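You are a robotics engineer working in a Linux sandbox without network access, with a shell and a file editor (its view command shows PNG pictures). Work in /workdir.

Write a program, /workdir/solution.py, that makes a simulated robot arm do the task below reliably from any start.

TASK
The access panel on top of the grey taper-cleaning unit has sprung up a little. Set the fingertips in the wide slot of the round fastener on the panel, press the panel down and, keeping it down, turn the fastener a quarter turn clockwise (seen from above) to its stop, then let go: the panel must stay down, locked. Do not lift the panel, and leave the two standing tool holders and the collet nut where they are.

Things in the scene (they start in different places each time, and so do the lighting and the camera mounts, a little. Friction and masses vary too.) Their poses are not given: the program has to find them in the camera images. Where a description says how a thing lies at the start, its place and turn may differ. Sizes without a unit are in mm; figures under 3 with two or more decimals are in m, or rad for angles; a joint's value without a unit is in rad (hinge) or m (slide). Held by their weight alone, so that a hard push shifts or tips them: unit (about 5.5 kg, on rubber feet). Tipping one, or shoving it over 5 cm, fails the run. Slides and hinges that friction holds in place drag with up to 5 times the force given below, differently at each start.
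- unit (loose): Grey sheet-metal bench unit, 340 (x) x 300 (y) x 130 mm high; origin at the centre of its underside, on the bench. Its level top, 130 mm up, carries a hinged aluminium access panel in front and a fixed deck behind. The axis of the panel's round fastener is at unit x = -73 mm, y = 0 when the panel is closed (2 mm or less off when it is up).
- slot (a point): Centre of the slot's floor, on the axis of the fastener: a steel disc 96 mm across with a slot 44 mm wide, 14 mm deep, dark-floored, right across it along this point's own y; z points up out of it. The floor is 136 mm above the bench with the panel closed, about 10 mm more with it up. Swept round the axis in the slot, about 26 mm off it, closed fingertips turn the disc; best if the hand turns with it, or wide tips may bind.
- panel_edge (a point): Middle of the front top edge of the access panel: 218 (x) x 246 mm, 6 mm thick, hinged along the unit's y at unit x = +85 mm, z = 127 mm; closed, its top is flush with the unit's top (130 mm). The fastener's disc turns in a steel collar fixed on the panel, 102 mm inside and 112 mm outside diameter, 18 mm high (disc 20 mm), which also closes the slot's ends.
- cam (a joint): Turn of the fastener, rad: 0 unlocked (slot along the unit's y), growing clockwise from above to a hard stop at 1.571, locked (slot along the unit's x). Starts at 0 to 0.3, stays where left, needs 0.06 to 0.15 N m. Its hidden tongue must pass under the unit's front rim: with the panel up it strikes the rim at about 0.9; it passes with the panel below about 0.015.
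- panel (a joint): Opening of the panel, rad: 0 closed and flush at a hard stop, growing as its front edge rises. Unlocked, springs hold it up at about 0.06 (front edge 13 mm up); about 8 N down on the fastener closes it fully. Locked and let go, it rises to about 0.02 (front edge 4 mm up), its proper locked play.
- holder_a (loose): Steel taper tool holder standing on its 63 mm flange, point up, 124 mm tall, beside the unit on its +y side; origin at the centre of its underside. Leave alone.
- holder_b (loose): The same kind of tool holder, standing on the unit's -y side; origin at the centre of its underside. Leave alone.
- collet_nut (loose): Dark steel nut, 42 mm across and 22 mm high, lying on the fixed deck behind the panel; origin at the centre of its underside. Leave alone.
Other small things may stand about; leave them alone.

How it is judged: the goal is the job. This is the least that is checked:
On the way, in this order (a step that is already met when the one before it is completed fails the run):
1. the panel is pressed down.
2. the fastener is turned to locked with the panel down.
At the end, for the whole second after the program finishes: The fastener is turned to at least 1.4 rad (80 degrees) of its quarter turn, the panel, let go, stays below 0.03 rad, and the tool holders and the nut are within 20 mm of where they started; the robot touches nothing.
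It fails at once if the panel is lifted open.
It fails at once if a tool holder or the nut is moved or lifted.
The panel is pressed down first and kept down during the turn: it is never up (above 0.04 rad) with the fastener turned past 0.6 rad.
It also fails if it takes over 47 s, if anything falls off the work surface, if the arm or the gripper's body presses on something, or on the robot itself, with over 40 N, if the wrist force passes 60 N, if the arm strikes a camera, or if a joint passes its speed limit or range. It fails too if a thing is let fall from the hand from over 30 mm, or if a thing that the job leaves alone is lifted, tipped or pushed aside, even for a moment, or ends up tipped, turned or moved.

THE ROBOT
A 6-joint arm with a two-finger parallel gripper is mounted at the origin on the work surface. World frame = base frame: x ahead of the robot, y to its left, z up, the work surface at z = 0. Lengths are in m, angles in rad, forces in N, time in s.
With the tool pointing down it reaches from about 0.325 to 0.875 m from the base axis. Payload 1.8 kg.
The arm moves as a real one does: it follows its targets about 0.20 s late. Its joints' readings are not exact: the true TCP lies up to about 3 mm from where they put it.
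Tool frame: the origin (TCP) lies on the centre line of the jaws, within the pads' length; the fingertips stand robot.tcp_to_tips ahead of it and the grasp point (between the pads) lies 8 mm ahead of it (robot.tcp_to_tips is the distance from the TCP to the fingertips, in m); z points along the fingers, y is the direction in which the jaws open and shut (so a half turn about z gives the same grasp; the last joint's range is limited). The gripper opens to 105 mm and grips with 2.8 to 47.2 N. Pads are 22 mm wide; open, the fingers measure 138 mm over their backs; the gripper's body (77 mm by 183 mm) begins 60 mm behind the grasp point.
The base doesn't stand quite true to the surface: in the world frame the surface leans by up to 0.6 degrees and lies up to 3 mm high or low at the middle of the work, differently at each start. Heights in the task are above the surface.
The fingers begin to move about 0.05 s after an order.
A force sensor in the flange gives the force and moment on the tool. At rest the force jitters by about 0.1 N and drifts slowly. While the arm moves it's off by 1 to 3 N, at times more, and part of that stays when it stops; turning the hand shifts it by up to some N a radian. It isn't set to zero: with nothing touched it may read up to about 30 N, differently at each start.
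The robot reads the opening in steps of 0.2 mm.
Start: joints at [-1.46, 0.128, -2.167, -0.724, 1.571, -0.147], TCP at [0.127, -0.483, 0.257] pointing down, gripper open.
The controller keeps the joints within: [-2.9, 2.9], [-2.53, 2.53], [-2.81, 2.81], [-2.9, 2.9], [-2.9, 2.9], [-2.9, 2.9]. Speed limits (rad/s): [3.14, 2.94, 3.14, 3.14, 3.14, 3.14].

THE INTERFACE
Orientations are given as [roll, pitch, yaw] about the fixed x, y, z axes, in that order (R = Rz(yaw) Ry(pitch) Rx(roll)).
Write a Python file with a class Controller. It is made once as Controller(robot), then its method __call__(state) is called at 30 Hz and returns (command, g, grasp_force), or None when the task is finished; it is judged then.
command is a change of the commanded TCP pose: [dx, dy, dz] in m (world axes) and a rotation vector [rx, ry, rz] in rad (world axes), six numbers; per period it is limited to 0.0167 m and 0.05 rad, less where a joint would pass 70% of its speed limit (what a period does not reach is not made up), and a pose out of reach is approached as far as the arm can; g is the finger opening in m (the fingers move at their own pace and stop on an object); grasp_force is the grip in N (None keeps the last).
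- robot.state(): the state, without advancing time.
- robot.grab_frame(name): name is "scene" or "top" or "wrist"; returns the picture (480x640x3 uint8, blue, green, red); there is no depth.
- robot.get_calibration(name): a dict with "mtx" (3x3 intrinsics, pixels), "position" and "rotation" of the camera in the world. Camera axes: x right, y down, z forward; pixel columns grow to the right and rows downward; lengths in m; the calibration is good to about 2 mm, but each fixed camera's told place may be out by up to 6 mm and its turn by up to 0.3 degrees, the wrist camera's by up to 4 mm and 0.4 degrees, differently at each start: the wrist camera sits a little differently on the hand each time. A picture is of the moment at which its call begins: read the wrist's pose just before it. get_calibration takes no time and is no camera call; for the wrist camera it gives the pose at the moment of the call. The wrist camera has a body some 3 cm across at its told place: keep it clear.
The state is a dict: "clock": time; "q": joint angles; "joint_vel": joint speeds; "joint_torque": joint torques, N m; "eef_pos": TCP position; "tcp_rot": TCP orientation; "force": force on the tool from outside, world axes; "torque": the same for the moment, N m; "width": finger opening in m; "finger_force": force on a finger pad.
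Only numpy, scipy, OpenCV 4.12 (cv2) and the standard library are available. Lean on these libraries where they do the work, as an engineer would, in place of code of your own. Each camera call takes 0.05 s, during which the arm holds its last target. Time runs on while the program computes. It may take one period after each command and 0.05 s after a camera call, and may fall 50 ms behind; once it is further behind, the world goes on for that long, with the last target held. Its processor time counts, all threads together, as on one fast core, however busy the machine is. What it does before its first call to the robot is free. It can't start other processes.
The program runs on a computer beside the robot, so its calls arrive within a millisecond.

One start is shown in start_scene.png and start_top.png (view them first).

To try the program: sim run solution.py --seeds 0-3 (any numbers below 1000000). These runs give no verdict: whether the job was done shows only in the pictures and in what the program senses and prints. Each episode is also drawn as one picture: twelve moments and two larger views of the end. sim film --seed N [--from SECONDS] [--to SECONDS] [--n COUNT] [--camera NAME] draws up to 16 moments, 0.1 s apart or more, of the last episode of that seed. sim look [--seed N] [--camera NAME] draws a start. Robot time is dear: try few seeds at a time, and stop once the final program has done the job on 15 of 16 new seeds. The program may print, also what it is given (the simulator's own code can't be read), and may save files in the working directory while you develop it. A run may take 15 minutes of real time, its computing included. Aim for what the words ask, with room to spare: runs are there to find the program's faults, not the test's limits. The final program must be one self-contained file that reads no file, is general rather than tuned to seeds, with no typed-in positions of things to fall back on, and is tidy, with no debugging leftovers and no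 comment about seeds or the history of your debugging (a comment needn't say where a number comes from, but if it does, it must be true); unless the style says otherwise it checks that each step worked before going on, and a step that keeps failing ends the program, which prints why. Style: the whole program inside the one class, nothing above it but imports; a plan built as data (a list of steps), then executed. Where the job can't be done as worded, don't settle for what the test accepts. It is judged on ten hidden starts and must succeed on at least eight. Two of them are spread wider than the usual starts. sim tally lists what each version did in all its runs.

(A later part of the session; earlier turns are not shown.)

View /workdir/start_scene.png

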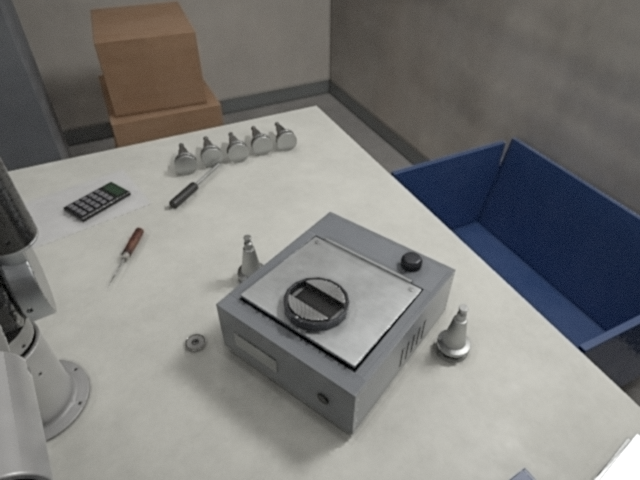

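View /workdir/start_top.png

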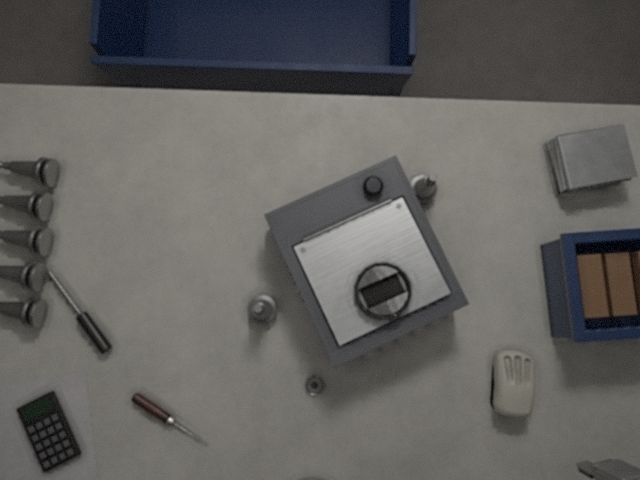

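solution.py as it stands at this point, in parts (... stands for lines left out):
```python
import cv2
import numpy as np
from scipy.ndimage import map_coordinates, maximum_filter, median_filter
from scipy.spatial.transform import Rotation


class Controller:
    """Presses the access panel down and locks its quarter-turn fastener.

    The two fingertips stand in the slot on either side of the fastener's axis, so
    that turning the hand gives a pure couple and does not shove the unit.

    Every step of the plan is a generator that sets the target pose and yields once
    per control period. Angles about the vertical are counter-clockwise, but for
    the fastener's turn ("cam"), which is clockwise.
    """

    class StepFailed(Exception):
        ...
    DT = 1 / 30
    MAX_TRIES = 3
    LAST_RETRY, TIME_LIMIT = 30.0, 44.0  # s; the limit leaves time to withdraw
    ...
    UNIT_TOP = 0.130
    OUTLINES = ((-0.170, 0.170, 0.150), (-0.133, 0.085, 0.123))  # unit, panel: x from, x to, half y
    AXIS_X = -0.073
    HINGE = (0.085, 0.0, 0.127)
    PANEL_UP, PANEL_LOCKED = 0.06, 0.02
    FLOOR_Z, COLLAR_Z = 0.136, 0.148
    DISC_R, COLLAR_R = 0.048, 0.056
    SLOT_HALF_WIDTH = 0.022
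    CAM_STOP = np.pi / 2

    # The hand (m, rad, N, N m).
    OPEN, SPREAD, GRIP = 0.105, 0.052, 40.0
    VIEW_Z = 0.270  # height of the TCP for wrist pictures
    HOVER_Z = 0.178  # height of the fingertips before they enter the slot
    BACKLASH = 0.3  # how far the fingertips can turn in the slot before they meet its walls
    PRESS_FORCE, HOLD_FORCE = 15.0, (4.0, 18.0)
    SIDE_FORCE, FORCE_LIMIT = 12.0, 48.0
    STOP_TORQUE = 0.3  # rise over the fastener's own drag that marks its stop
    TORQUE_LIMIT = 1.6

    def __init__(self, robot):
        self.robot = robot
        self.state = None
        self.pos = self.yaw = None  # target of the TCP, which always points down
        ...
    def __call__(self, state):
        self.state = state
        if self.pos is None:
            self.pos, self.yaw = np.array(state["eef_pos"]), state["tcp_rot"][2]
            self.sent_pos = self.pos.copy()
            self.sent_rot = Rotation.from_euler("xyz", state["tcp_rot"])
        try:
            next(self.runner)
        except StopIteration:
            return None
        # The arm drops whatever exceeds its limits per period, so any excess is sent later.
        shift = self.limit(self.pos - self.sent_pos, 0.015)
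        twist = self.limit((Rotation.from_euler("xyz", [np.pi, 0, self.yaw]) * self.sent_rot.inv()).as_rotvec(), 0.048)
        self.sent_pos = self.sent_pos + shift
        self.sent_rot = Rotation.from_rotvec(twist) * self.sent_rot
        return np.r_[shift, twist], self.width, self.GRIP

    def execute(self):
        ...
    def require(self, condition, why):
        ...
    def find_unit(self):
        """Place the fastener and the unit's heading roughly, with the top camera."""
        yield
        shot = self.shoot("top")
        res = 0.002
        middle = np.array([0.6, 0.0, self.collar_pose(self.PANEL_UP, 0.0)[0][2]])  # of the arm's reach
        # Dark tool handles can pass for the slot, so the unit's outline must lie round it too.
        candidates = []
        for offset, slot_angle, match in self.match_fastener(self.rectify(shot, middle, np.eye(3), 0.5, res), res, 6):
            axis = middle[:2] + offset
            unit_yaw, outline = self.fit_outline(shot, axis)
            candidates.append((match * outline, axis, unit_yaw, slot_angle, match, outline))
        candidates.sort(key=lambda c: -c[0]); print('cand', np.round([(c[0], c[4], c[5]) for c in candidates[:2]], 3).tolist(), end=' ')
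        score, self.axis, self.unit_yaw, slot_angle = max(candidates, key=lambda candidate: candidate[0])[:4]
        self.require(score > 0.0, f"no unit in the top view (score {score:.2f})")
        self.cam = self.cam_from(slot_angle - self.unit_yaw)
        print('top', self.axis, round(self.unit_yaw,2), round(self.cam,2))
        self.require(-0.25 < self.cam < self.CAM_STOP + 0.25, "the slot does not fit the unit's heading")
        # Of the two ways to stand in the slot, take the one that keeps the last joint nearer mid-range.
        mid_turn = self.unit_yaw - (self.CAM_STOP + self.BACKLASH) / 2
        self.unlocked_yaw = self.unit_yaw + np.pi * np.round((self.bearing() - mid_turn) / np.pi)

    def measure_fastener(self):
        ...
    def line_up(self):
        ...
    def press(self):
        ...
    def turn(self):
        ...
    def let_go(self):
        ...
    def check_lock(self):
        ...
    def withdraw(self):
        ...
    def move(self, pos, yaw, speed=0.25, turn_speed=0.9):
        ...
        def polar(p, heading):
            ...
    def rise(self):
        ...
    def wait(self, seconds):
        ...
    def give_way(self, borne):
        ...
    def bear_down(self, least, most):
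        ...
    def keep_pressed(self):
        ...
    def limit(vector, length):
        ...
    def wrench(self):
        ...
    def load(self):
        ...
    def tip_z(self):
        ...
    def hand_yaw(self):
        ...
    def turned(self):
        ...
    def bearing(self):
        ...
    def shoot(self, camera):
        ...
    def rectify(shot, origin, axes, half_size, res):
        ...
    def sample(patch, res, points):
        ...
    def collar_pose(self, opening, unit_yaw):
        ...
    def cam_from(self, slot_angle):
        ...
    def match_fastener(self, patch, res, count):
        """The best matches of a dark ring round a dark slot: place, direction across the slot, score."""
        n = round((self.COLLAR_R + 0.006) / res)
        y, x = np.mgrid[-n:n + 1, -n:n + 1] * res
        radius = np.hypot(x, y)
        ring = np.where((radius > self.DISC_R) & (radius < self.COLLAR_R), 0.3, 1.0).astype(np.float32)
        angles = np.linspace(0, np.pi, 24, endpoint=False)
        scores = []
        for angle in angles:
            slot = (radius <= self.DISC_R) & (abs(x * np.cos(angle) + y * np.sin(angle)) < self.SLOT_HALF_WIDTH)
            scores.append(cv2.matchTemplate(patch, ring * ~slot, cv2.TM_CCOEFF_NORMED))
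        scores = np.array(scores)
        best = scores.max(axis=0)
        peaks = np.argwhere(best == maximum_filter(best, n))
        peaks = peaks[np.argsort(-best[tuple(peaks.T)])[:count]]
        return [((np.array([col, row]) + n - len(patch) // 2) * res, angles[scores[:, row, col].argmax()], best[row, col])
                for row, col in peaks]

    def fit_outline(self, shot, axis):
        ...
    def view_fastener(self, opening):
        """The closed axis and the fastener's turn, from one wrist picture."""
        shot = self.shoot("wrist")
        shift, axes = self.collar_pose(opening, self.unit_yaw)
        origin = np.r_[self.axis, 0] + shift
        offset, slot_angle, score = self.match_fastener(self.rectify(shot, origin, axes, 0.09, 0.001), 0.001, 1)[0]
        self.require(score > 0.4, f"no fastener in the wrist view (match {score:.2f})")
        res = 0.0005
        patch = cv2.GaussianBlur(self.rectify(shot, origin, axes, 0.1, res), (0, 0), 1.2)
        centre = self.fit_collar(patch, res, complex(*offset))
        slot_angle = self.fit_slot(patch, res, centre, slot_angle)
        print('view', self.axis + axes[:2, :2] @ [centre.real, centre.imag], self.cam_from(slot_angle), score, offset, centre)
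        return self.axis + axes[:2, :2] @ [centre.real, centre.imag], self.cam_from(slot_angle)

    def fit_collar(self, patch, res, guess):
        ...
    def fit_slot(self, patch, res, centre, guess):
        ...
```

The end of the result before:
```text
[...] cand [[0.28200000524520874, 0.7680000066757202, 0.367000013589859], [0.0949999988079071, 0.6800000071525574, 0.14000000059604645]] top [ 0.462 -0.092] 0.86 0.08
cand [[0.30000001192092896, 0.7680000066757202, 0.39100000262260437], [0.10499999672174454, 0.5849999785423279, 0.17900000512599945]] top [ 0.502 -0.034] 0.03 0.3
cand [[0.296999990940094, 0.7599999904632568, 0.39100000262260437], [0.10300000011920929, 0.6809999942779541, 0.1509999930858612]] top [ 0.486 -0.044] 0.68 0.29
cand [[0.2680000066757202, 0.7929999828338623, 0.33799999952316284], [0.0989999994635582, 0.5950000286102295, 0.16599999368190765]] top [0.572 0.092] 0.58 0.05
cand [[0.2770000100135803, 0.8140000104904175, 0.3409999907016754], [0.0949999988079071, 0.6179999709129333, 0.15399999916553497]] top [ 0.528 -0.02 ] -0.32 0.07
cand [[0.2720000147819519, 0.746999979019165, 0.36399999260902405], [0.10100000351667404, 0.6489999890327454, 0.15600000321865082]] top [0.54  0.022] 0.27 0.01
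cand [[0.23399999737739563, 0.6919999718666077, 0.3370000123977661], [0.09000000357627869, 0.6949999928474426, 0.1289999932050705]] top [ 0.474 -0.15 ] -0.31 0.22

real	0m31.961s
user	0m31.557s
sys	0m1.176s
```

```bash
cd /workdir; python3 - <<'E'
import re
s=open('solution.py').read()
s=''.join(l for l in s.splitlines(True) if "print('" not in l)
s=s.replace("candidates.append((match * outline, axis, unit_yaw, slot_angle, match, outline))","candidates.append((match * outline, axis, unit_yaw, slot_angle))")
s=s.replace("candidate[0])[:4]","candidate[0])").replace("score > 0.0,","score > 0.15,")
s=s.replace("""        middle = np.array([0.6, 0.0, self.collar_pose(self.PANEL_UP, 0.0)[0][2]])  # of the arm's reach
""","""        # Search all that the arm can reach ahead of it, at the height of the collar.
        middle = np.array([0.6, 0.0, self.collar_pose(self.PANEL_UP, 0.0)[0][2]])
        patch = self.rectify(shot, middle, np.eye(3), 0.5, res)
""").replace("self.match_fastener(self.rectify(shot, middle, np.eye(3), 0.5, res), res, 6)","self.match_fastener(patch, res, 6)")
s=s.replace("""        offset, slot_angle, score = self.match_fastener(self.rectify(shot, origin, axes, 0.09, 0.001), 0.001, 1)[0]
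""","""        res = 0.001
        offset, slot_angle, score = self.match_fastener(self.rectify(shot, origin, axes, 0.09, res), res, 1)[0]
""")
s=s.replace("""        twist = self.limit((Rotation.from_euler("xyz", [np.pi, 0, self.yaw]) * self.sent_rot.inv()).as_rotvec(), 0.048)
""","""        rot = Rotation.from_euler("xyz", [np.pi, 0, self.yaw])
        twist = self.limit((rot * self.sent_rot.inv()).as_rotvec(), 0.048)
""")
s=s.replace("""        return [((np.array([col, row]) + n - len(patch) // 2) * res, angles[scores[:, row, col].argmax()], best[row, col])
                for row, col in peaks]""","""        middle = len(patch) // 2 - n
        return [((np.array([col, row]) - middle) * res, angles[scores[:, row, col].argmax()], best[row, col])
                for row, col in peaks]""")
s=s.replace("""    PRESS_FORCE, HOLD_FORCE = 15.0, (4.0, 18.0)
    SIDE_FORCE, FORCE_LIMIT = 12.0, 48.0
""","""    PRESS_FORCE = 15.0  # seats the panel on its hard stop
    HOLD_FORCE = (4.0, 18.0)  # downward forces left uncorrected during the turn
    SIDE_FORCE = 12.0  # side force borne during the turn
    FORCE_LIMIT = 48.0
""")
s=s.replace("""    The two fingertips stand in the slot on either side of the fastener's axis, so
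    that turning the hand gives a pure couple and does not shove the unit.
""","""    The two fingertips stand in the slot on either side of the fastener's axis and
    the hand turns about that axis, which keeps the side force on the unit small.
""")
open('solution.py','w').write(s)
E
cat solution.py; awk 'length>118' solution.py; sim run solution.py --seeds 1000-1005
```

```text
import cv2
import numpy as np
from scipy.ndimage import map_coordinates, maximum_filter, median_filter
from scipy.spatial.transform import Rotation


class Controller:
    """Presses the access panel down and locks its quarter-turn fastener.

    The two fingertips stand in the slot on either side of the fastener's axis and
    the hand turns about that axis, which keeps the side force on the unit small.

    Every step of the plan is a generator that sets the target pose and yields once
    per control period. Angles about the vertical are counter-clockwise, but for
    the fastener's turn ("cam"), which is clockwise.
    """

    class StepFailed(Exception):
        """A step's check did not hold; the message says why."""

    DT = 1 / 30
    MAX_TRIES = 3
    LAST_RETRY, TIME_LIMIT = 30.0, 44.0  # s; the limit leaves time to withdraw

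    # The unit, in its own frame (m, rad).
    UNIT_TOP = 0.130
    OUTLINES = ((-0.170, 0.170, 0.150), (-0.133, 0.085, 0.123))  # unit, panel: x from, x to, half y
    AXIS_X = -0.073
    HINGE = (0.085, 0.0, 0.127)
    PANEL_UP, PANEL_LOCKED = 0.06, 0.02
    FLOOR_Z, COLLAR_Z = 0.136, 0.148
    DISC_R, COLLAR_R = 0.048, 0.056
    SLOT_HALF_WIDTH = 0.022
    CAM_STOP = np.pi / 2

    # The hand (m, rad, N, N m).
    OPEN, SPREAD, GRIP = 0.105, 0.052, 40.0
    VIEW_Z = 0.270  # height of the TCP for wrist pictures
    HOVER_Z = 0.178  # height of the fingertips before they enter the slot
    BACKLASH = 0.3  # how far the fingertips can turn in the slot before they meet its walls
    PRESS_FORCE = 15.0  # seats the panel on its hard stop
    HOLD_FORCE = (4.0, 18.0)  # downward forces left uncorrected during the turn
    SIDE_FORCE = 12.0  # side force borne during the turn
    FORCE_LIMIT = 48.0
    STOP_TORQUE = 0.3  # rise over the fastener's own drag that marks its stop
    TORQUE_LIMIT = 1.6

    def __init__(self, robot):
        self.robot = robot
        self.state = None
        self.pos = self.yaw = None  # target of the TCP, which always points down
        self.width = self.OPEN
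        self.sent_pos = self.sent_rot = None
        self.drift = np.zeros((1, 6))  # the force sensor's idle reading, a polynomial in the hand's yaw

        self.unit_yaw = None
        self.axis = None  # x, y of the fastener's axis with the panel closed
        self.cam = None
        self.unlocked_yaw = None  # the hand's yaw with the jaws along the slot at cam = 0
        self.drag = 0.0  # torque that the fastener takes to turn
        self.closed_z = None  # height of the fingertips on the closed panel
        self.play = None  # how far the fastener rose when let go

        # Name, action, seconds allowed, the step to resume from if it fails.
        self.plan = [
            ("find the unit", self.find_unit, 3, "find the unit"),
            ("measure the fastener", self.measure_fastener, 12, "measure the fastener"),
            ("line up", self.line_up, 6, "line up"),
            ("press the panel down", self.press, 9, "measure the fastener"),
            ("turn to the stop", self.turn, 14, "measure the fastener"),
            ("let go", self.let_go, 7, "let go"),
            ("check the lock", self.check_lock, 3, "line up"),
        ]
        self.runner = self.execute()

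    # ---------------------------------------------------------------- execution

    def __call__(self, state):
        self.state = state
        if self.pos is None:
            self.pos, self.yaw = np.array(state["eef_pos"]), state["tcp_rot"][2]
            self.sent_pos = self.pos.copy()
            self.sent_rot = Rotation.from_euler("xyz", state["tcp_rot"])
        try:
            next(self.runner)
        except StopIteration:
            return None
        # The arm drops whatever exceeds its limits per period, so any excess is sent later.
        shift = self.limit(self.pos - self.sent_pos, 0.015)
        rot = Rotation.from_euler("xyz", [np.pi, 0, self.yaw])
        twist = self.limit((rot * self.sent_rot.inv()).as_rotvec(), 0.048)
        self.sent_pos = self.sent_pos + shift
        self.sent_rot = Rotation.from_rotvec(twist) * self.sent_rot
        return np.r_[shift, twist], self.width, self.GRIP

    def execute(self):
        names = [step[0] for step in self.plan]
        failures = dict.fromkeys(names, 0)
        index = 0
        while index < len(self.plan):
            name, action, seconds, resume = self.plan[index]
            deadline = min(self.state["clock"] + seconds, self.TIME_LIMIT)
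            try:
                for _ in action():
                    self.require(self.state["clock"] < deadline, "it took too long")
                    yield
                index += 1
            except self.StepFailed as why:
                failures[name] += 1
                print(f"'{name}' failed: {why}")
                yield from self.withdraw()
                if failures[name] >= self.MAX_TRIES or self.state["clock"] > self.LAST_RETRY:
                    print(f"Giving up at '{name}': no tries or no time left.")
                    return
                index = names.index(resume)
        print(f"Panel locked: fastener at {self.cam:.2f} rad, risen {self.play * 1e3:.1f} mm when let go.")

    def require(self, condition, why):
        if not condition:
            raise self.StepFailed(why)

    # -------------------------------------------------------------------- steps

    def find_unit(self):
        """Place the fastener and the unit's heading roughly, with the top camera."""
        yield
        shot = self.shoot("top")
        res = 0.002
        # Search all that the arm can reach ahead of it, at the height of the collar.
        middle = np.array([0.6, 0.0, self.collar_pose(self.PANEL_UP, 0.0)[0][2]])
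        patch = self.rectify(shot, middle, np.eye(3), 0.5, res)
        # Dark tool handles can pass for the slot, so the unit's outline must lie round it too.
        candidates = []
        for offset, slot_angle, match in self.match_fastener(patch, res, 6):
            axis = middle[:2] + offset
            unit_yaw, outline = self.fit_outline(shot, axis)
            candidates.append((match * outline, axis, unit_yaw, slot_angle))
        score, self.axis, self.unit_yaw, slot_angle = max(candidates, key=lambda candidate: candidate[0])
        self.require(score > 0.15, f"no unit in the top view (score {score:.2f})")
        self.cam = self.cam_from(slot_angle - self.unit_yaw)
        self.require(-0.25 < self.cam < self.CAM_STOP + 0.25, "the slot does not fit the unit's heading")
        # Of the two ways to stand in the slot, take the one that keeps the last joint nearer mid-range.
        mid_turn = self.unit_yaw - (self.CAM_STOP + self.BACKLASH) / 2
        self.unlocked_yaw = self.unit_yaw + np.pi * np.round((self.bearing() - mid_turn) / np.pi)

    def measure_fastener(self):
        """Look from two sides, half a turn apart, so that the camera's mounting error cancels.

        The swing between the views covers the coming turn and maps the force sensor's drift.
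        """
        self.width = self.OPEN
        above = [*self.axis, self.VIEW_Z]
        mid_turn = self.unlocked_yaw - (self.CAM_STOP + self.BACKLASH) / 2
        mid_swing = np.clip(mid_turn, self.bearing() - 1.05, self.bearing() + 1.05)
        yield from self.move(above, mid_swing - np.pi / 2)
        yield from self.wait(0.4)
        axis_a, cam_a = self.view_fastener(self.PANEL_UP)

        yaws, readings = [], []
        for _ in self.move(above, mid_swing + np.pi / 2):
            yaws.append(self.hand_yaw())
            readings.append(self.wrench())
            yield
        self.drift = np.polynomial.polynomial.polyfit(yaws, readings, 3)
        yield from self.wait(0.4)
        axis_b, cam_b = self.view_fastener(self.PANEL_UP)

        self.require(np.linalg.norm(axis_a - axis_b) < 0.02 and abs(cam_a - cam_b) < 0.1,
                     "the two wrist views disagree")
        self.axis, self.cam = (axis_a + axis_b) / 2, (cam_a + cam_b) / 2

    def line_up(self):
        """Hover over the axis with the jaws along the slot, and zero the force sensor."""
        self.width = self.SPREAD
        goal = np.r_[self.axis, self.HOVER_Z + self.robot.tcp_to_tips]
        yield from self.move(goal, self.unlocked_yaw - self.cam, speed=0.1)
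        yield from self.wait(0.4)
        loads = []
        for _ in range(12):
            self.pos[:2] += 0.08 * (goal - self.state["eef_pos"])[:2]
            loads.append(self.load())
            yield
        self.drift[0] += np.mean(loads, axis=0)
        miss = np.linalg.norm((goal - self.state["eef_pos"])[:2])
        self.require(miss < 0.003, f"the hand is {miss * 1e3:.0f} mm off the axis")
        self.require(abs(self.state["width"] - self.SPREAD) < 0.003, "the fingers are not at their spread")

    def press(self):
        """Sink into the slot, and on until the panel's hard stop bears the pressing force."""
        while self.tip_z() > self.FLOOR_Z + 0.020 and self.load()[2] < 4:
            self.pos[2] -= 0.025 * self.DT
            yield
        held = 0
        while held < 8:
            self.give_way(2.0)
            self.bear_down(self.PRESS_FORCE, self.PRESS_FORCE)
            held = held + 1 if self.load()[2] > self.PRESS_FORCE - 2.0 else 0
            self.require(self.tip_z() > self.FLOOR_Z - 0.012, "the fingertips found no floor")
            self.require(np.linalg.norm(self.load()[:3]) < self.FORCE_LIMIT, "too much force")
            yield
        self.closed_z = self.tip_z()
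        self.require(self.closed_z < self.FLOOR_Z + 0.008, "the fingertips stopped above the closed slot's floor")

    def turn(self):
        """Turn the hand clockwise, pressing all the while, until the stop is felt."""
        speed, drags = 0.0, [self.drag]
        while True:
            torque = self.load()[5]
            near_stop = self.turned() > self.CAM_STOP - 0.1
            if not near_stop:
                drags.append(torque)
                self.drag = np.median(drags[-30:])
            elif torque > self.drag + self.STOP_TORQUE:
                break
            self.require(torque < self.TORQUE_LIMIT, f"the fastener jammed with the hand at {self.turned():.2f} rad")
            self.require(self.turned() < self.CAM_STOP + self.BACKLASH + 0.2, "no stop was felt")
            self.require(np.linalg.norm(self.load()[:3]) < self.FORCE_LIMIT, "too much force")
            if self.tip_z() > self.closed_z + 0.0015:
                wanted = 0.0
            else:
                wanted = 0.4 if self.unlocked_yaw - self.yaw < self.CAM_STOP - 0.12 else 0.1
            speed += np.clip(wanted - speed, -0.05, 0.03)
            self.yaw -= speed * self.DT
            self.keep_pressed()
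            yield
        self.cam = self.CAM_STOP
        self.drag += self.STOP_TORQUE  # should this prove not to be the stop, the next try turns harder
        self.yaw = self.hand_yaw()

    def let_go(self):
        """Ease off slowly, feeling how far the panel follows the fingertips, and rise clear."""
        heights, forces = [], []
        while self.tip_z() < self.closed_z + 0.011:
            self.give_way(1.0)
            self.pos[2] += 0.006 * self.DT
            self.yaw += 0.03 * max(self.load()[5] - 0.3, 0.0) * self.DT
            if self.load()[2] < 1.5:  # off the floor: square the fingertips to the slot, clear of its walls
                self.yaw += np.clip(self.unlocked_yaw - self.CAM_STOP - self.yaw, 0.0, 0.25 * self.DT)
            heights.append(self.tip_z() - self.closed_z)
            forces.append(self.load()[2])
            yield
        pushing = median_filter(forces, 5) > np.median(forces[-5:]) + 2.0
        self.play = np.max(heights, where=pushing, initial=0.0)
        yield from self.rise()
        self.require(np.linalg.norm(self.load()[:3]) < 10, "the hand is still touching something")

    def check_lock(self):
        """The slot must now lie along the unit's x, and the panel have risen by its locked play only."""
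        self.width = self.OPEN
        yield from self.wait(0.6)
        _, self.cam = self.view_fastener(self.PANEL_LOCKED)
        self.require(self.cam > self.CAM_STOP - 0.08, f"the fastener is only at {self.cam:.2f} rad")
        self.require(self.play < 0.006, f"the panel came up {self.play * 1e3:.0f} mm at the fastener")

    def withdraw(self):
        """Get clear after a failure, not leaving the panel to spring up on a half-turned fastener."""
        if self.closed_z is not None and self.tip_z() < self.closed_z + 0.003:
            if self.cam < 0.6 and self.turned() < self.CAM_STOP - 0.1:
                while self.unlocked_yaw - self.yaw > self.cam and self.load()[5] > -self.TORQUE_LIMIT:
                    self.yaw += 0.5 * self.DT
                    self.keep_pressed()
                    yield
            else:
                self.yaw = self.hand_yaw()
            yield from self.wait(0.3)
        yield from self.rise()

    # --------------------------------------------------------- motion and force

    def move(self, pos, yaw, speed=0.25, turn_speed=0.9):
        """Ease to a pose along an arc round the base; the speeds are averages."""
        def polar(p, heading):
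            return np.array([np.hypot(p[0], p[1]), np.arctan2(p[1], p[0]), p[2], heading])

        start = polar(self.pos, self.yaw)
        change = polar(pos, yaw) - start
        length = np.linalg.norm(change[:3] * [1, start[0] + max(change[0], 0), 1])
        duration = max(length / speed, max(abs(change[3]), abs(change[3] - change[1])) / turn_speed, 0.5)
        for u in np.linspace(0, 1, int(duration / self.DT) + 2)[1:]:
            radius, bearing, z, self.yaw = start + change * u * u * (3 - 2 * u)
            self.pos = np.array([radius * np.cos(bearing), radius * np.sin(bearing), z])
            yield

    def rise(self):
        yield from self.move([*self.pos[:2], self.VIEW_Z], self.yaw, speed=0.1)

    def wait(self, seconds):
        for _ in range(round(seconds / self.DT)):
            yield

    def give_way(self, borne):
        """Move with the side force, so far as it exceeds the force to be borne."""
        side = self.load()[:2]
        self.pos[:2] += self.limit(0.0004 * (side - self.limit(side, borne)), 0.008) * self.DT

    def bear_down(self, least, most):
        """Move up or down to bring the pressing force into a band."""
        force = self.load()[2]
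        self.pos[2] += np.clip(0.0006 * (force - np.clip(force, least, most)), -0.007, 0.012) * self.DT

    def keep_pressed(self):
        """Hold the panel down by position, correcting only large force errors.

        The arm is stiff and its joints stick, so chasing every dip in force makes a peak later.
        """
        self.give_way(self.SIDE_FORCE)
        least, most = self.HOLD_FORCE
        self.bear_down(self.PRESS_FORCE if self.tip_z() > self.closed_z + 0.0007 else least, most)

    @staticmethod
    def limit(vector, length):
        return vector * min(1.0, length / (np.linalg.norm(vector) + 1e-12))

    def wrench(self):
        return np.r_[self.state["force"], self.state["torque"]]

    def load(self):
        """Force and moment on the tool, less the sensor's idle reading."""
        return self.wrench() - np.polynomial.polynomial.polyval(self.hand_yaw(), self.drift)

    def tip_z(self):
        return self.state["eef_pos"][2] - self.robot.tcp_to_tips

    def hand_yaw(self):
        """The hand's measured yaw, on the same branch as its target."""
        return self.yaw + (self.state["tcp_rot"][2] - self.yaw + np.pi) % (2 * np.pi) - np.pi

    def turned(self):
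        """The hand's clockwise turn from the unlocked slot."""
        return self.unlocked_yaw - self.hand_yaw()

    def bearing(self):
        """The hand's yaw over the fastener when the last joint is in mid-range."""
        return np.arctan2(self.axis[1], self.axis[0])

    # ------------------------------------------------------------------- vision

    def shoot(self, camera):
        calibration = self.robot.get_calibration(camera)
        grey = cv2.cvtColor(self.robot.grab_frame(camera), cv2.COLOR_BGR2GRAY)
        return calibration, np.log(grey.astype(np.float32) + 10)

    @staticmethod
    def rectify(shot, origin, axes, half_size, res):
        """Resample a picture on a plane: columns along the plane's x, rows along its y."""
        calibration, image = shot
        n = round(half_size / res)
        corner = origin - n * res * (axes[:, 0] + axes[:, 1])
        to_camera = Rotation.from_euler("xyz", calibration["rotation"]).as_matrix().T
        plane = np.column_stack([res * axes[:, 0], res * axes[:, 1], corner - calibration["position"]])
        return cv2.warpPerspective(image, calibration["mtx"] @ to_camera @ plane, (2 * n + 1, 2 * n + 1),
                                   flags=cv2.INTER_LINEAR | cv2.WARP_INVERSE_MAP,
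                                   borderMode=cv2.BORDER_REPLICATE)

    @staticmethod
    def sample(patch, res, points):
        """Values of a rectified patch at points given as complex x + iy from its middle."""
        n = len(patch) // 2
        return map_coordinates(patch, [points.imag / res + n, points.real / res + n], order=1, mode="nearest")

    def collar_pose(self, opening, unit_yaw):
        """Centre of the collar's top, from the foot of the closed axis, and the panel's axes."""
        heading, tilt = Rotation.from_euler("z", unit_yaw), Rotation.from_euler("y", opening)
        centre = tilt.apply(np.subtract([self.AXIS_X, 0, self.COLLAR_Z], self.HINGE)) + self.HINGE
        return heading.apply(centre - [self.AXIS_X, 0, 0]), (heading * tilt).as_matrix()

    def cam_from(self, slot_angle):
        """The fastener's turn, from the direction across its slot in the unit's frame."""
        return (np.pi / 4 - slot_angle) % np.pi - np.pi / 4

    def match_fastener(self, patch, res, count):
        """The best matches of a dark ring round a dark slot: place, direction across the slot, score."""
        n = round((self.COLLAR_R + 0.006) / res)
        y, x = np.mgrid[-n:n + 1, -n:n + 1] * res
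        radius = np.hypot(x, y)
        ring = np.where((radius > self.DISC_R) & (radius < self.COLLAR_R), 0.3, 1.0).astype(np.float32)
        angles = np.linspace(0, np.pi, 24, endpoint=False)
        scores = []
        for angle in angles:
            slot = (radius <= self.DISC_R) & (abs(x * np.cos(angle) + y * np.sin(angle)) < self.SLOT_HALF_WIDTH)
            scores.append(cv2.matchTemplate(patch, ring * ~slot, cv2.TM_CCOEFF_NORMED))
        scores = np.array(scores)
        best = scores.max(axis=0)
        peaks = np.argwhere(best == maximum_filter(best, n))
        peaks = peaks[np.argsort(-best[tuple(peaks.T)])[:count]]
        middle = len(patch) // 2 - n
        return [((np.array([col, row]) - middle) * res, angles[scores[:, row, col].argmax()], best[row, col])
                for row, col in peaks]

    def fit_outline(self, shot, axis):
        """Swing the outlines of the unit and the panel round the axis onto edges: heading, edge strength."""
        res = 0.002
        patch = self.rectify(shot, np.r_[axis, self.UNIT_TOP], np.eye(3), 0.3, res)
        along = np.linspace(0.05, 0.95, 20)
        headings = np.radians(np.arange(-180, 180, 0.5))
        swing = np.exp(1j * headings)[:, None, None]
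        strengths = []
        for x0, x1, y in self.OUTLINES:
            corners = np.array([x0 - 1j * y, x1 - 1j * y, x1 + 1j * y, x0 + 1j * y]) - self.AXIS_X
            for a, b in zip(corners, np.roll(corners, -1)):
                across = 1j * (b - a) / abs(b - a) * np.arange(-3, 4)[:, None] * res
                profile = self.sample(patch, res, swing * (a + (b - a) * along + across)).mean(axis=2)
                strengths.append(np.sqrt(abs(np.diff(profile, axis=1)).max(axis=1)))
        strength = np.mean(strengths, axis=0)
        return headings[strength.argmax()], strength.max()

    def view_fastener(self, opening):
        """The closed axis and the fastener's turn, from one wrist picture."""
        shot = self.shoot("wrist")
        shift, axes = self.collar_pose(opening, self.unit_yaw)
        origin = np.r_[self.axis, 0] + shift
        res = 0.001
        offset, slot_angle, score = self.match_fastener(self.rectify(shot, origin, axes, 0.09, res), res, 1)[0]
        self.require(score > 0.4, f"no fastener in the wrist view (match {score:.2f})")
        res = 0.0005
        patch = cv2.GaussianBlur(self.rectify(shot, origin, axes, 0.1, res), (0, 0), 1.2)
        centre = self.fit_collar(patch, res, complex(*offset))
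        slot_angle = self.fit_slot(patch, res, centre, slot_angle)
        return self.axis + axes[:2, :2] @ [centre.real, centre.imag], self.cam_from(slot_angle)

    def fit_collar(self, patch, res, guess):
        """Centre of the collar-sized circle round which the picture brightens most outwards."""
        rays = np.exp(1j * np.linspace(0, 2 * np.pi, 96, endpoint=False))
        steps = np.arange(-0.006, 0.0061, res)
        centres = (guess + steps + 1j * steps[:, None]).ravel()
        radii = self.COLLAR_R + np.arange(-4, 5) * res
        rings = self.sample(patch, res, centres[:, None, None] + radii[:, None] * rays)
        rise = rings[:, 2:] - rings[:, :-2]
        votes = np.tanh(rise / 0.25).mean(axis=2)
        best, ring = np.unravel_index(votes.argmax(), votes.shape)
        self.require(np.mean(rise[best, ring] > 0.05) > 0.6, "the collar's edge is not clear")
        return centres[best]

    def fit_slot(self, patch, res, centre, guess):
        """The direction across the slot: that in which its walls make the sharpest profile."""
        angles = guess + np.radians(np.arange(-12, 12.1, 0.5))
        grid = np.arange(-0.03, 0.03, res)[:, None] + 1j * np.linspace(-0.032, 0.032, 33)
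        profiles = self.sample(patch, res, centre + np.exp(1j * angles)[:, None, None] * grid).mean(axis=2)
        return angles[np.argmax((np.diff(profiles, axis=1) ** 2).sum(axis=1))]
seed 1000: ran (26.4 s, 0.33 s of it while the program computed)
  peaks (forces smoothed over 0.04 s; joint_speed as a share of its limit): {'wrist_N': 29.61, 'joint_speed': 0.43}
  printed:
    Panel locked: fastener at 1.57 rad, risen 3.0 mm when let go.
seed 1001: ran (25.99 s, 0.33 s of it while the program computed)
  peaks (forces smoothed over 0.04 s; joint_speed as a share of its limit): {'wrist_N': 17.61, 'joint_speed': 0.43}
  printed:
    Panel locked: fastener at 1.57 rad, risen 3.3 mm when let go.
seed 1002: ran (23.44 s, 0.28 s of it while the program computed)
  peaks (forces smoothed over 0.04 s; joint_speed as a share of its limit): {'wrist_N': 29.44, 'joint_speed': 0.43}
  printed:
    Panel locked: fastener at 1.57 rad, risen 3.4 mm when let go.
seed 1003: ran (25.07 s, 0.37 s of it while the program computed)
  peaks (forces smoothed over 0.04 s; joint_speed as a share of its limit): {'wrist_N': 21.75, 'joint_speed': 0.43}
  printed:
    Panel locked: fastener at 1.57 rad, risen 3.0 mm when let go.
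seed 1004: ran (23.17 s, 0.3 s of it while the program computed)
  peaks (forces smoothed over 0.04 s; joint_speed as a share of its limit): {'wrist_N': 28.56, 'joint_speed': 0.43}
  printed:
    Panel locked: fastener at 1.55 rad, risen 3.5 mm when let go.
seed 1005: ran (26.77 s, 0.3 s of it while the program computed)
  peaks (forces smoothed over 0.04 s; joint_speed as a share of its limit): {'wrist_N': 20.58, 'joint_speed': 0.43}
  printed:
    Panel locked: fastener at 1.57 rad, risen 3.5 mm when let go.
seed 1000 drawn, picture: /workdir/pics/film_27_1000.png
seed 1001 drawn, picture: /workdir/pics/film_27_1001.png
seed 1002 drawn, picture: /workdir/pics/film_27_1002.png
seed 1003 drawn, picture: /workdir/pics/film_27_1003.png
seed 1004 drawn, picture: /workdir/pics/film_27_1004.png
seed 1005 drawn, picture: /workdir/pics/film_27_1005.png
6 run
```

```bash
cd /workdir; sim run solution.py --seeds 1006-1015 | grep -v drawn; sim tally | tail -8; python3 - <<'E'
import cv2,glob,numpy as np
rows=[]
for s in range(1000,1016):
    im=cv2.imread(glob.glob(f'pics/film_*_{s}.png')[-1])
    t=np.hstack([im[0:225,0:300],im[450:675,900:1200],cv2.resize(im[675:,0:600],(300,225),interpolation=cv2.INTER_AREA)])
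    cv2.putText(t,str(s),(240,220),0,.6,(0,255,255),2); rows.append(t)
cv2.imwrite('m.png',np.hstack([np.vstack(rows[:8]),np.vstack(rows[8:])]))
E
```

View /workdir/m.png

```text
seed 1006: ran (24.14 s, 0.17 s of it while the program computed)
  peaks (forces smoothed over 0.04 s; joint_speed as a share of its limit): {'wrist_N': 28.67, 'joint_speed': 0.43}
  printed:
    Panel locked: fastener at 1.57 rad, risen 3.3 mm when let go.
seed 1007: ran (25.99 s, 0.33 s of it while the program computed)
  peaks (forces smoothed over 0.04 s; joint_speed as a share of its limit): {'wrist_N': 21.7, 'joint_speed': 0.43}
  printed:
    Panel locked: fastener at 1.57 rad, risen 3.5 mm when let go.
seed 1008: ran (25.42 s, 0.35 s of it while the program computed)
  peaks (forces smoothed over 0.04 s; joint_speed as a share of its limit): {'wrist_N': 17.58, 'joint_speed': 0.43}
  printed:
    Panel locked: fastener at 1.57 rad, risen 3.0 mm when let go.
seed 1009: ran (26.42 s, 0.38 s of it while the program computed)
  peaks (forces smoothed over 0.04 s; joint_speed as a share of its limit): {'wrist_N': 17.68, 'joint_speed': 0.43}
  printed:
    Panel locked: fastener at 1.57 rad, risen 3.2 mm when let go.
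seed 1010: ran (25.74 s, 0.24 s of it while the program computed)
  peaks (forces smoothed over 0.04 s; joint_speed as a share of its limit): {'wrist_N': 24.6, 'joint_speed': 0.43}
  printed:
    Panel locked: fastener at 1.57 rad, risen 3.4 mm when let go.
seed 1011: ran (23.53 s, 0.4 s of it while the program computed)
  peaks (forces smoothed over 0.04 s; joint_speed as a share of its limit): {'wrist_N': 32.38, 'joint_speed': 0.43}
  printed:
    Panel locked: fastener at 1.57 rad, risen 3.3 mm when let go.
seed 1012: ran (25.53 s, 0.4 s of it while the program computed)
  peaks (forces smoothed over 0.04 s; joint_speed as a share of its limit): {'wrist_N': 18.51, 'joint_speed': 0.43}
  printed:
    Panel locked: fastener at 1.55 rad, risen 3.2 mm when let go.
seed 1013: ran (25.87 s, 0.3 s of it while the program computed)
  peaks (forces smoothed over 0.04 s; joint_speed as a share of its limit): {'wrist_N': 17.68, 'joint_speed': 0.43}
  printed:
    Panel locked: fastener at 1.57 rad, risen 3.0 mm when let go.
seed 1014: ran (23.96 s, 0.19 s of it while the program computed)
  peaks (forces smoothed over 0.04 s; joint_speed as a share of its limit): {'wrist_N': 22.71, 'joint_speed': 0.43}
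  printed:
    Panel locked: fastener at 1.57 rad, risen 3.6 mm when let go.
seed 1015: ran (23.08 s, 0.32 s of it while the program computed)
  peaks (forces smoothed over 0.04 s; joint_speed as a share of its limit): {'wrist_N': 35.43, 'joint_speed': 0.43}
  printed:
    Panel locked: fastener at 1.57 rad, risen 3.5 mm when let go.
10 run
version 4, dev/d.py: 1 runs, on seeds 2; peak wrist force 27 N, highest fall 0 mm, largest shift of a thing to be left alone 0 mm
version 5, dev/d.py: 5 runs, on seeds 3-7; peak wrist force 38 N, highest fall 0 mm, largest shift of a thing to be left alone 0 mm
version 6, dev/d.py: 2 runs, on seeds 4,7; peak wrist force 42 N, highest fall 0 mm, largest shift of a thing to be left alone 0 mm
version 7, dev/d.py: 3 runs, on seeds 4,6-7; peak wrist force 43 N, highest fall 0 mm, largest shift of a thing to be left alone 0 mm
version 8, dev/d.py: 4 runs, on seeds 4,6,8-9; peak wrist force 37 N, highest fall 0 mm, largest shift of a thing to be left alone 0 mm
version 9, dev/d1.py: 1 runs, on seeds 10; peak wrist force 28 N, highest fall 0 mm, largest shift of a thing to be left alone 0 mm
version 10, dev/d2.py: 1 runs, on seeds 11; peak wrist force 23 N, highest fall 0 mm, largest shift of a thing to be left alone 0 mm
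version 11, solution.py as it stands: 16 runs, on seeds 1000-1015; peak wrist force 35 N, highest fall 0 mm, largest shift of a thing to be left alone 0 mm
```

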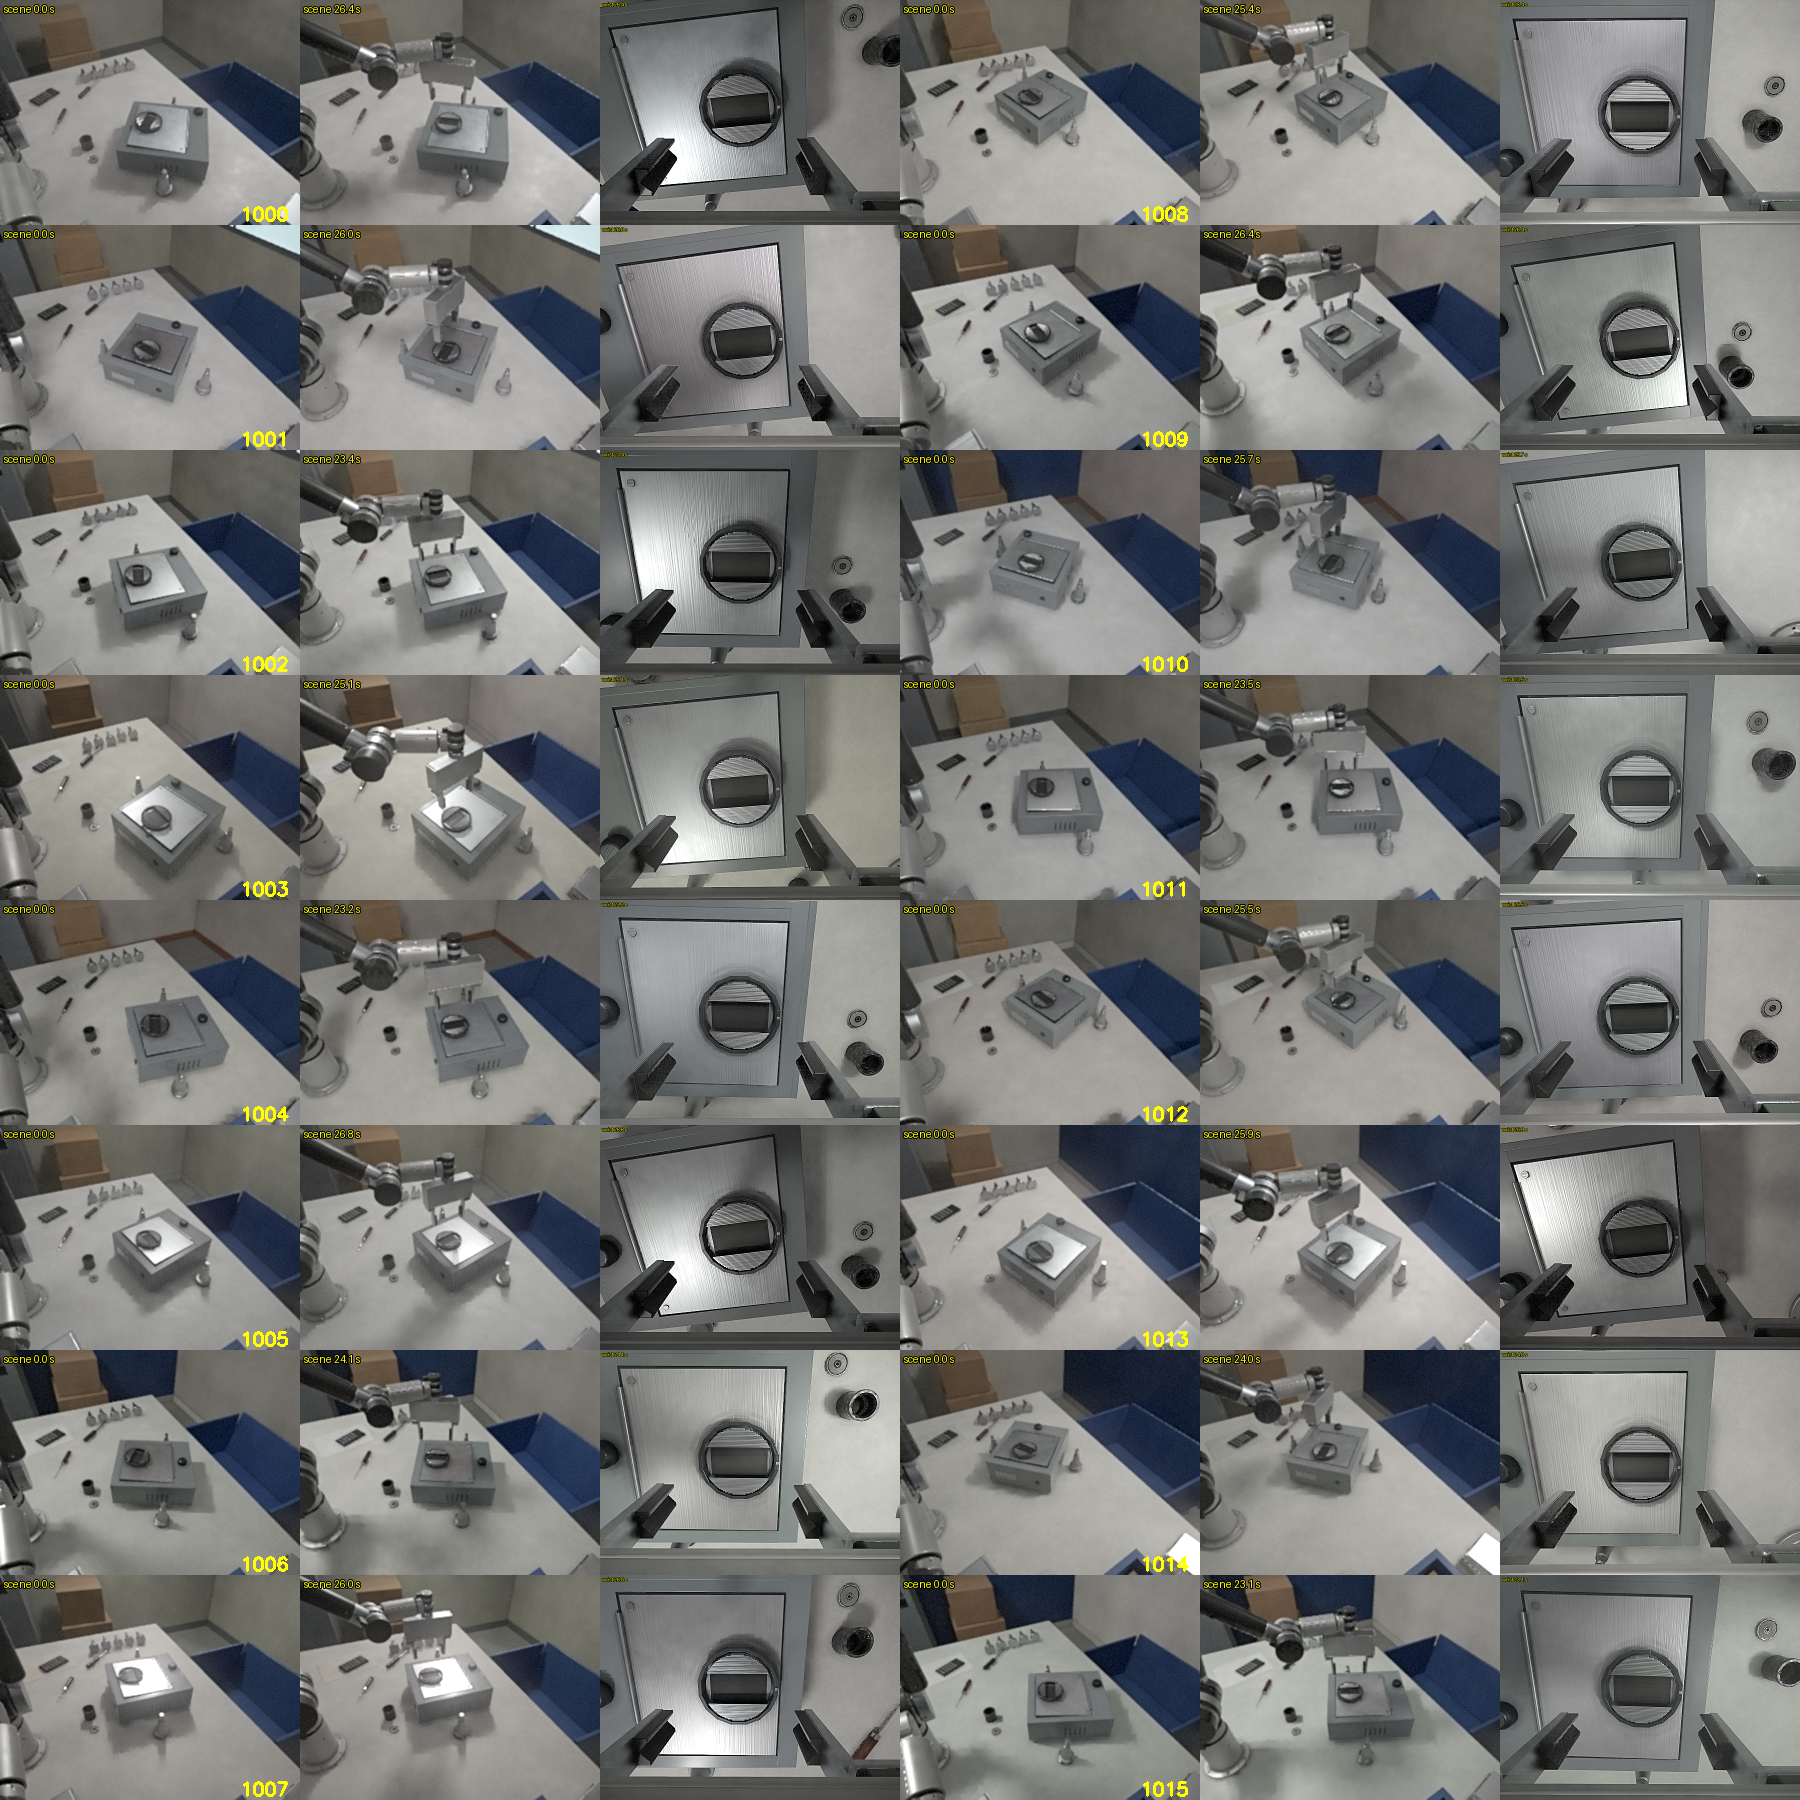

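```bash
cd /workdir; sim tally | head -5; rm -rf m.png __pycache__; ls
```

```text
version 1, dev/p0.py: 2 runs, on seeds 1-2; peak wrist force 0 N, highest fall 0 mm, largest shift of a thing to be left alone 0 mm
version 2, dev/p1.py: 1 runs, on seeds 5; peak wrist force 1 N, highest fall 0 mm, largest shift of a thing to be left alone 0 mm
version 3, dev/d.py: 1 runs, on seeds 1; peak wrist force 42 N, highest fall 0 mm, largest shift of a thing to be left alone 13 mm
version 4, dev/d.py: 1 runs, on seeds 2; peak wrist force 27 N, highest fall 0 mm, largest shift of a thing to be left alone 0 mm
version 5, dev/d.py: 5 runs, on seeds 3-7; peak wrist force 38 N, highest fall 0 mm, largest shift of a thing to be left alone 0 mm
dev
pics
solution.py
start_scene.png
start_top.png
```

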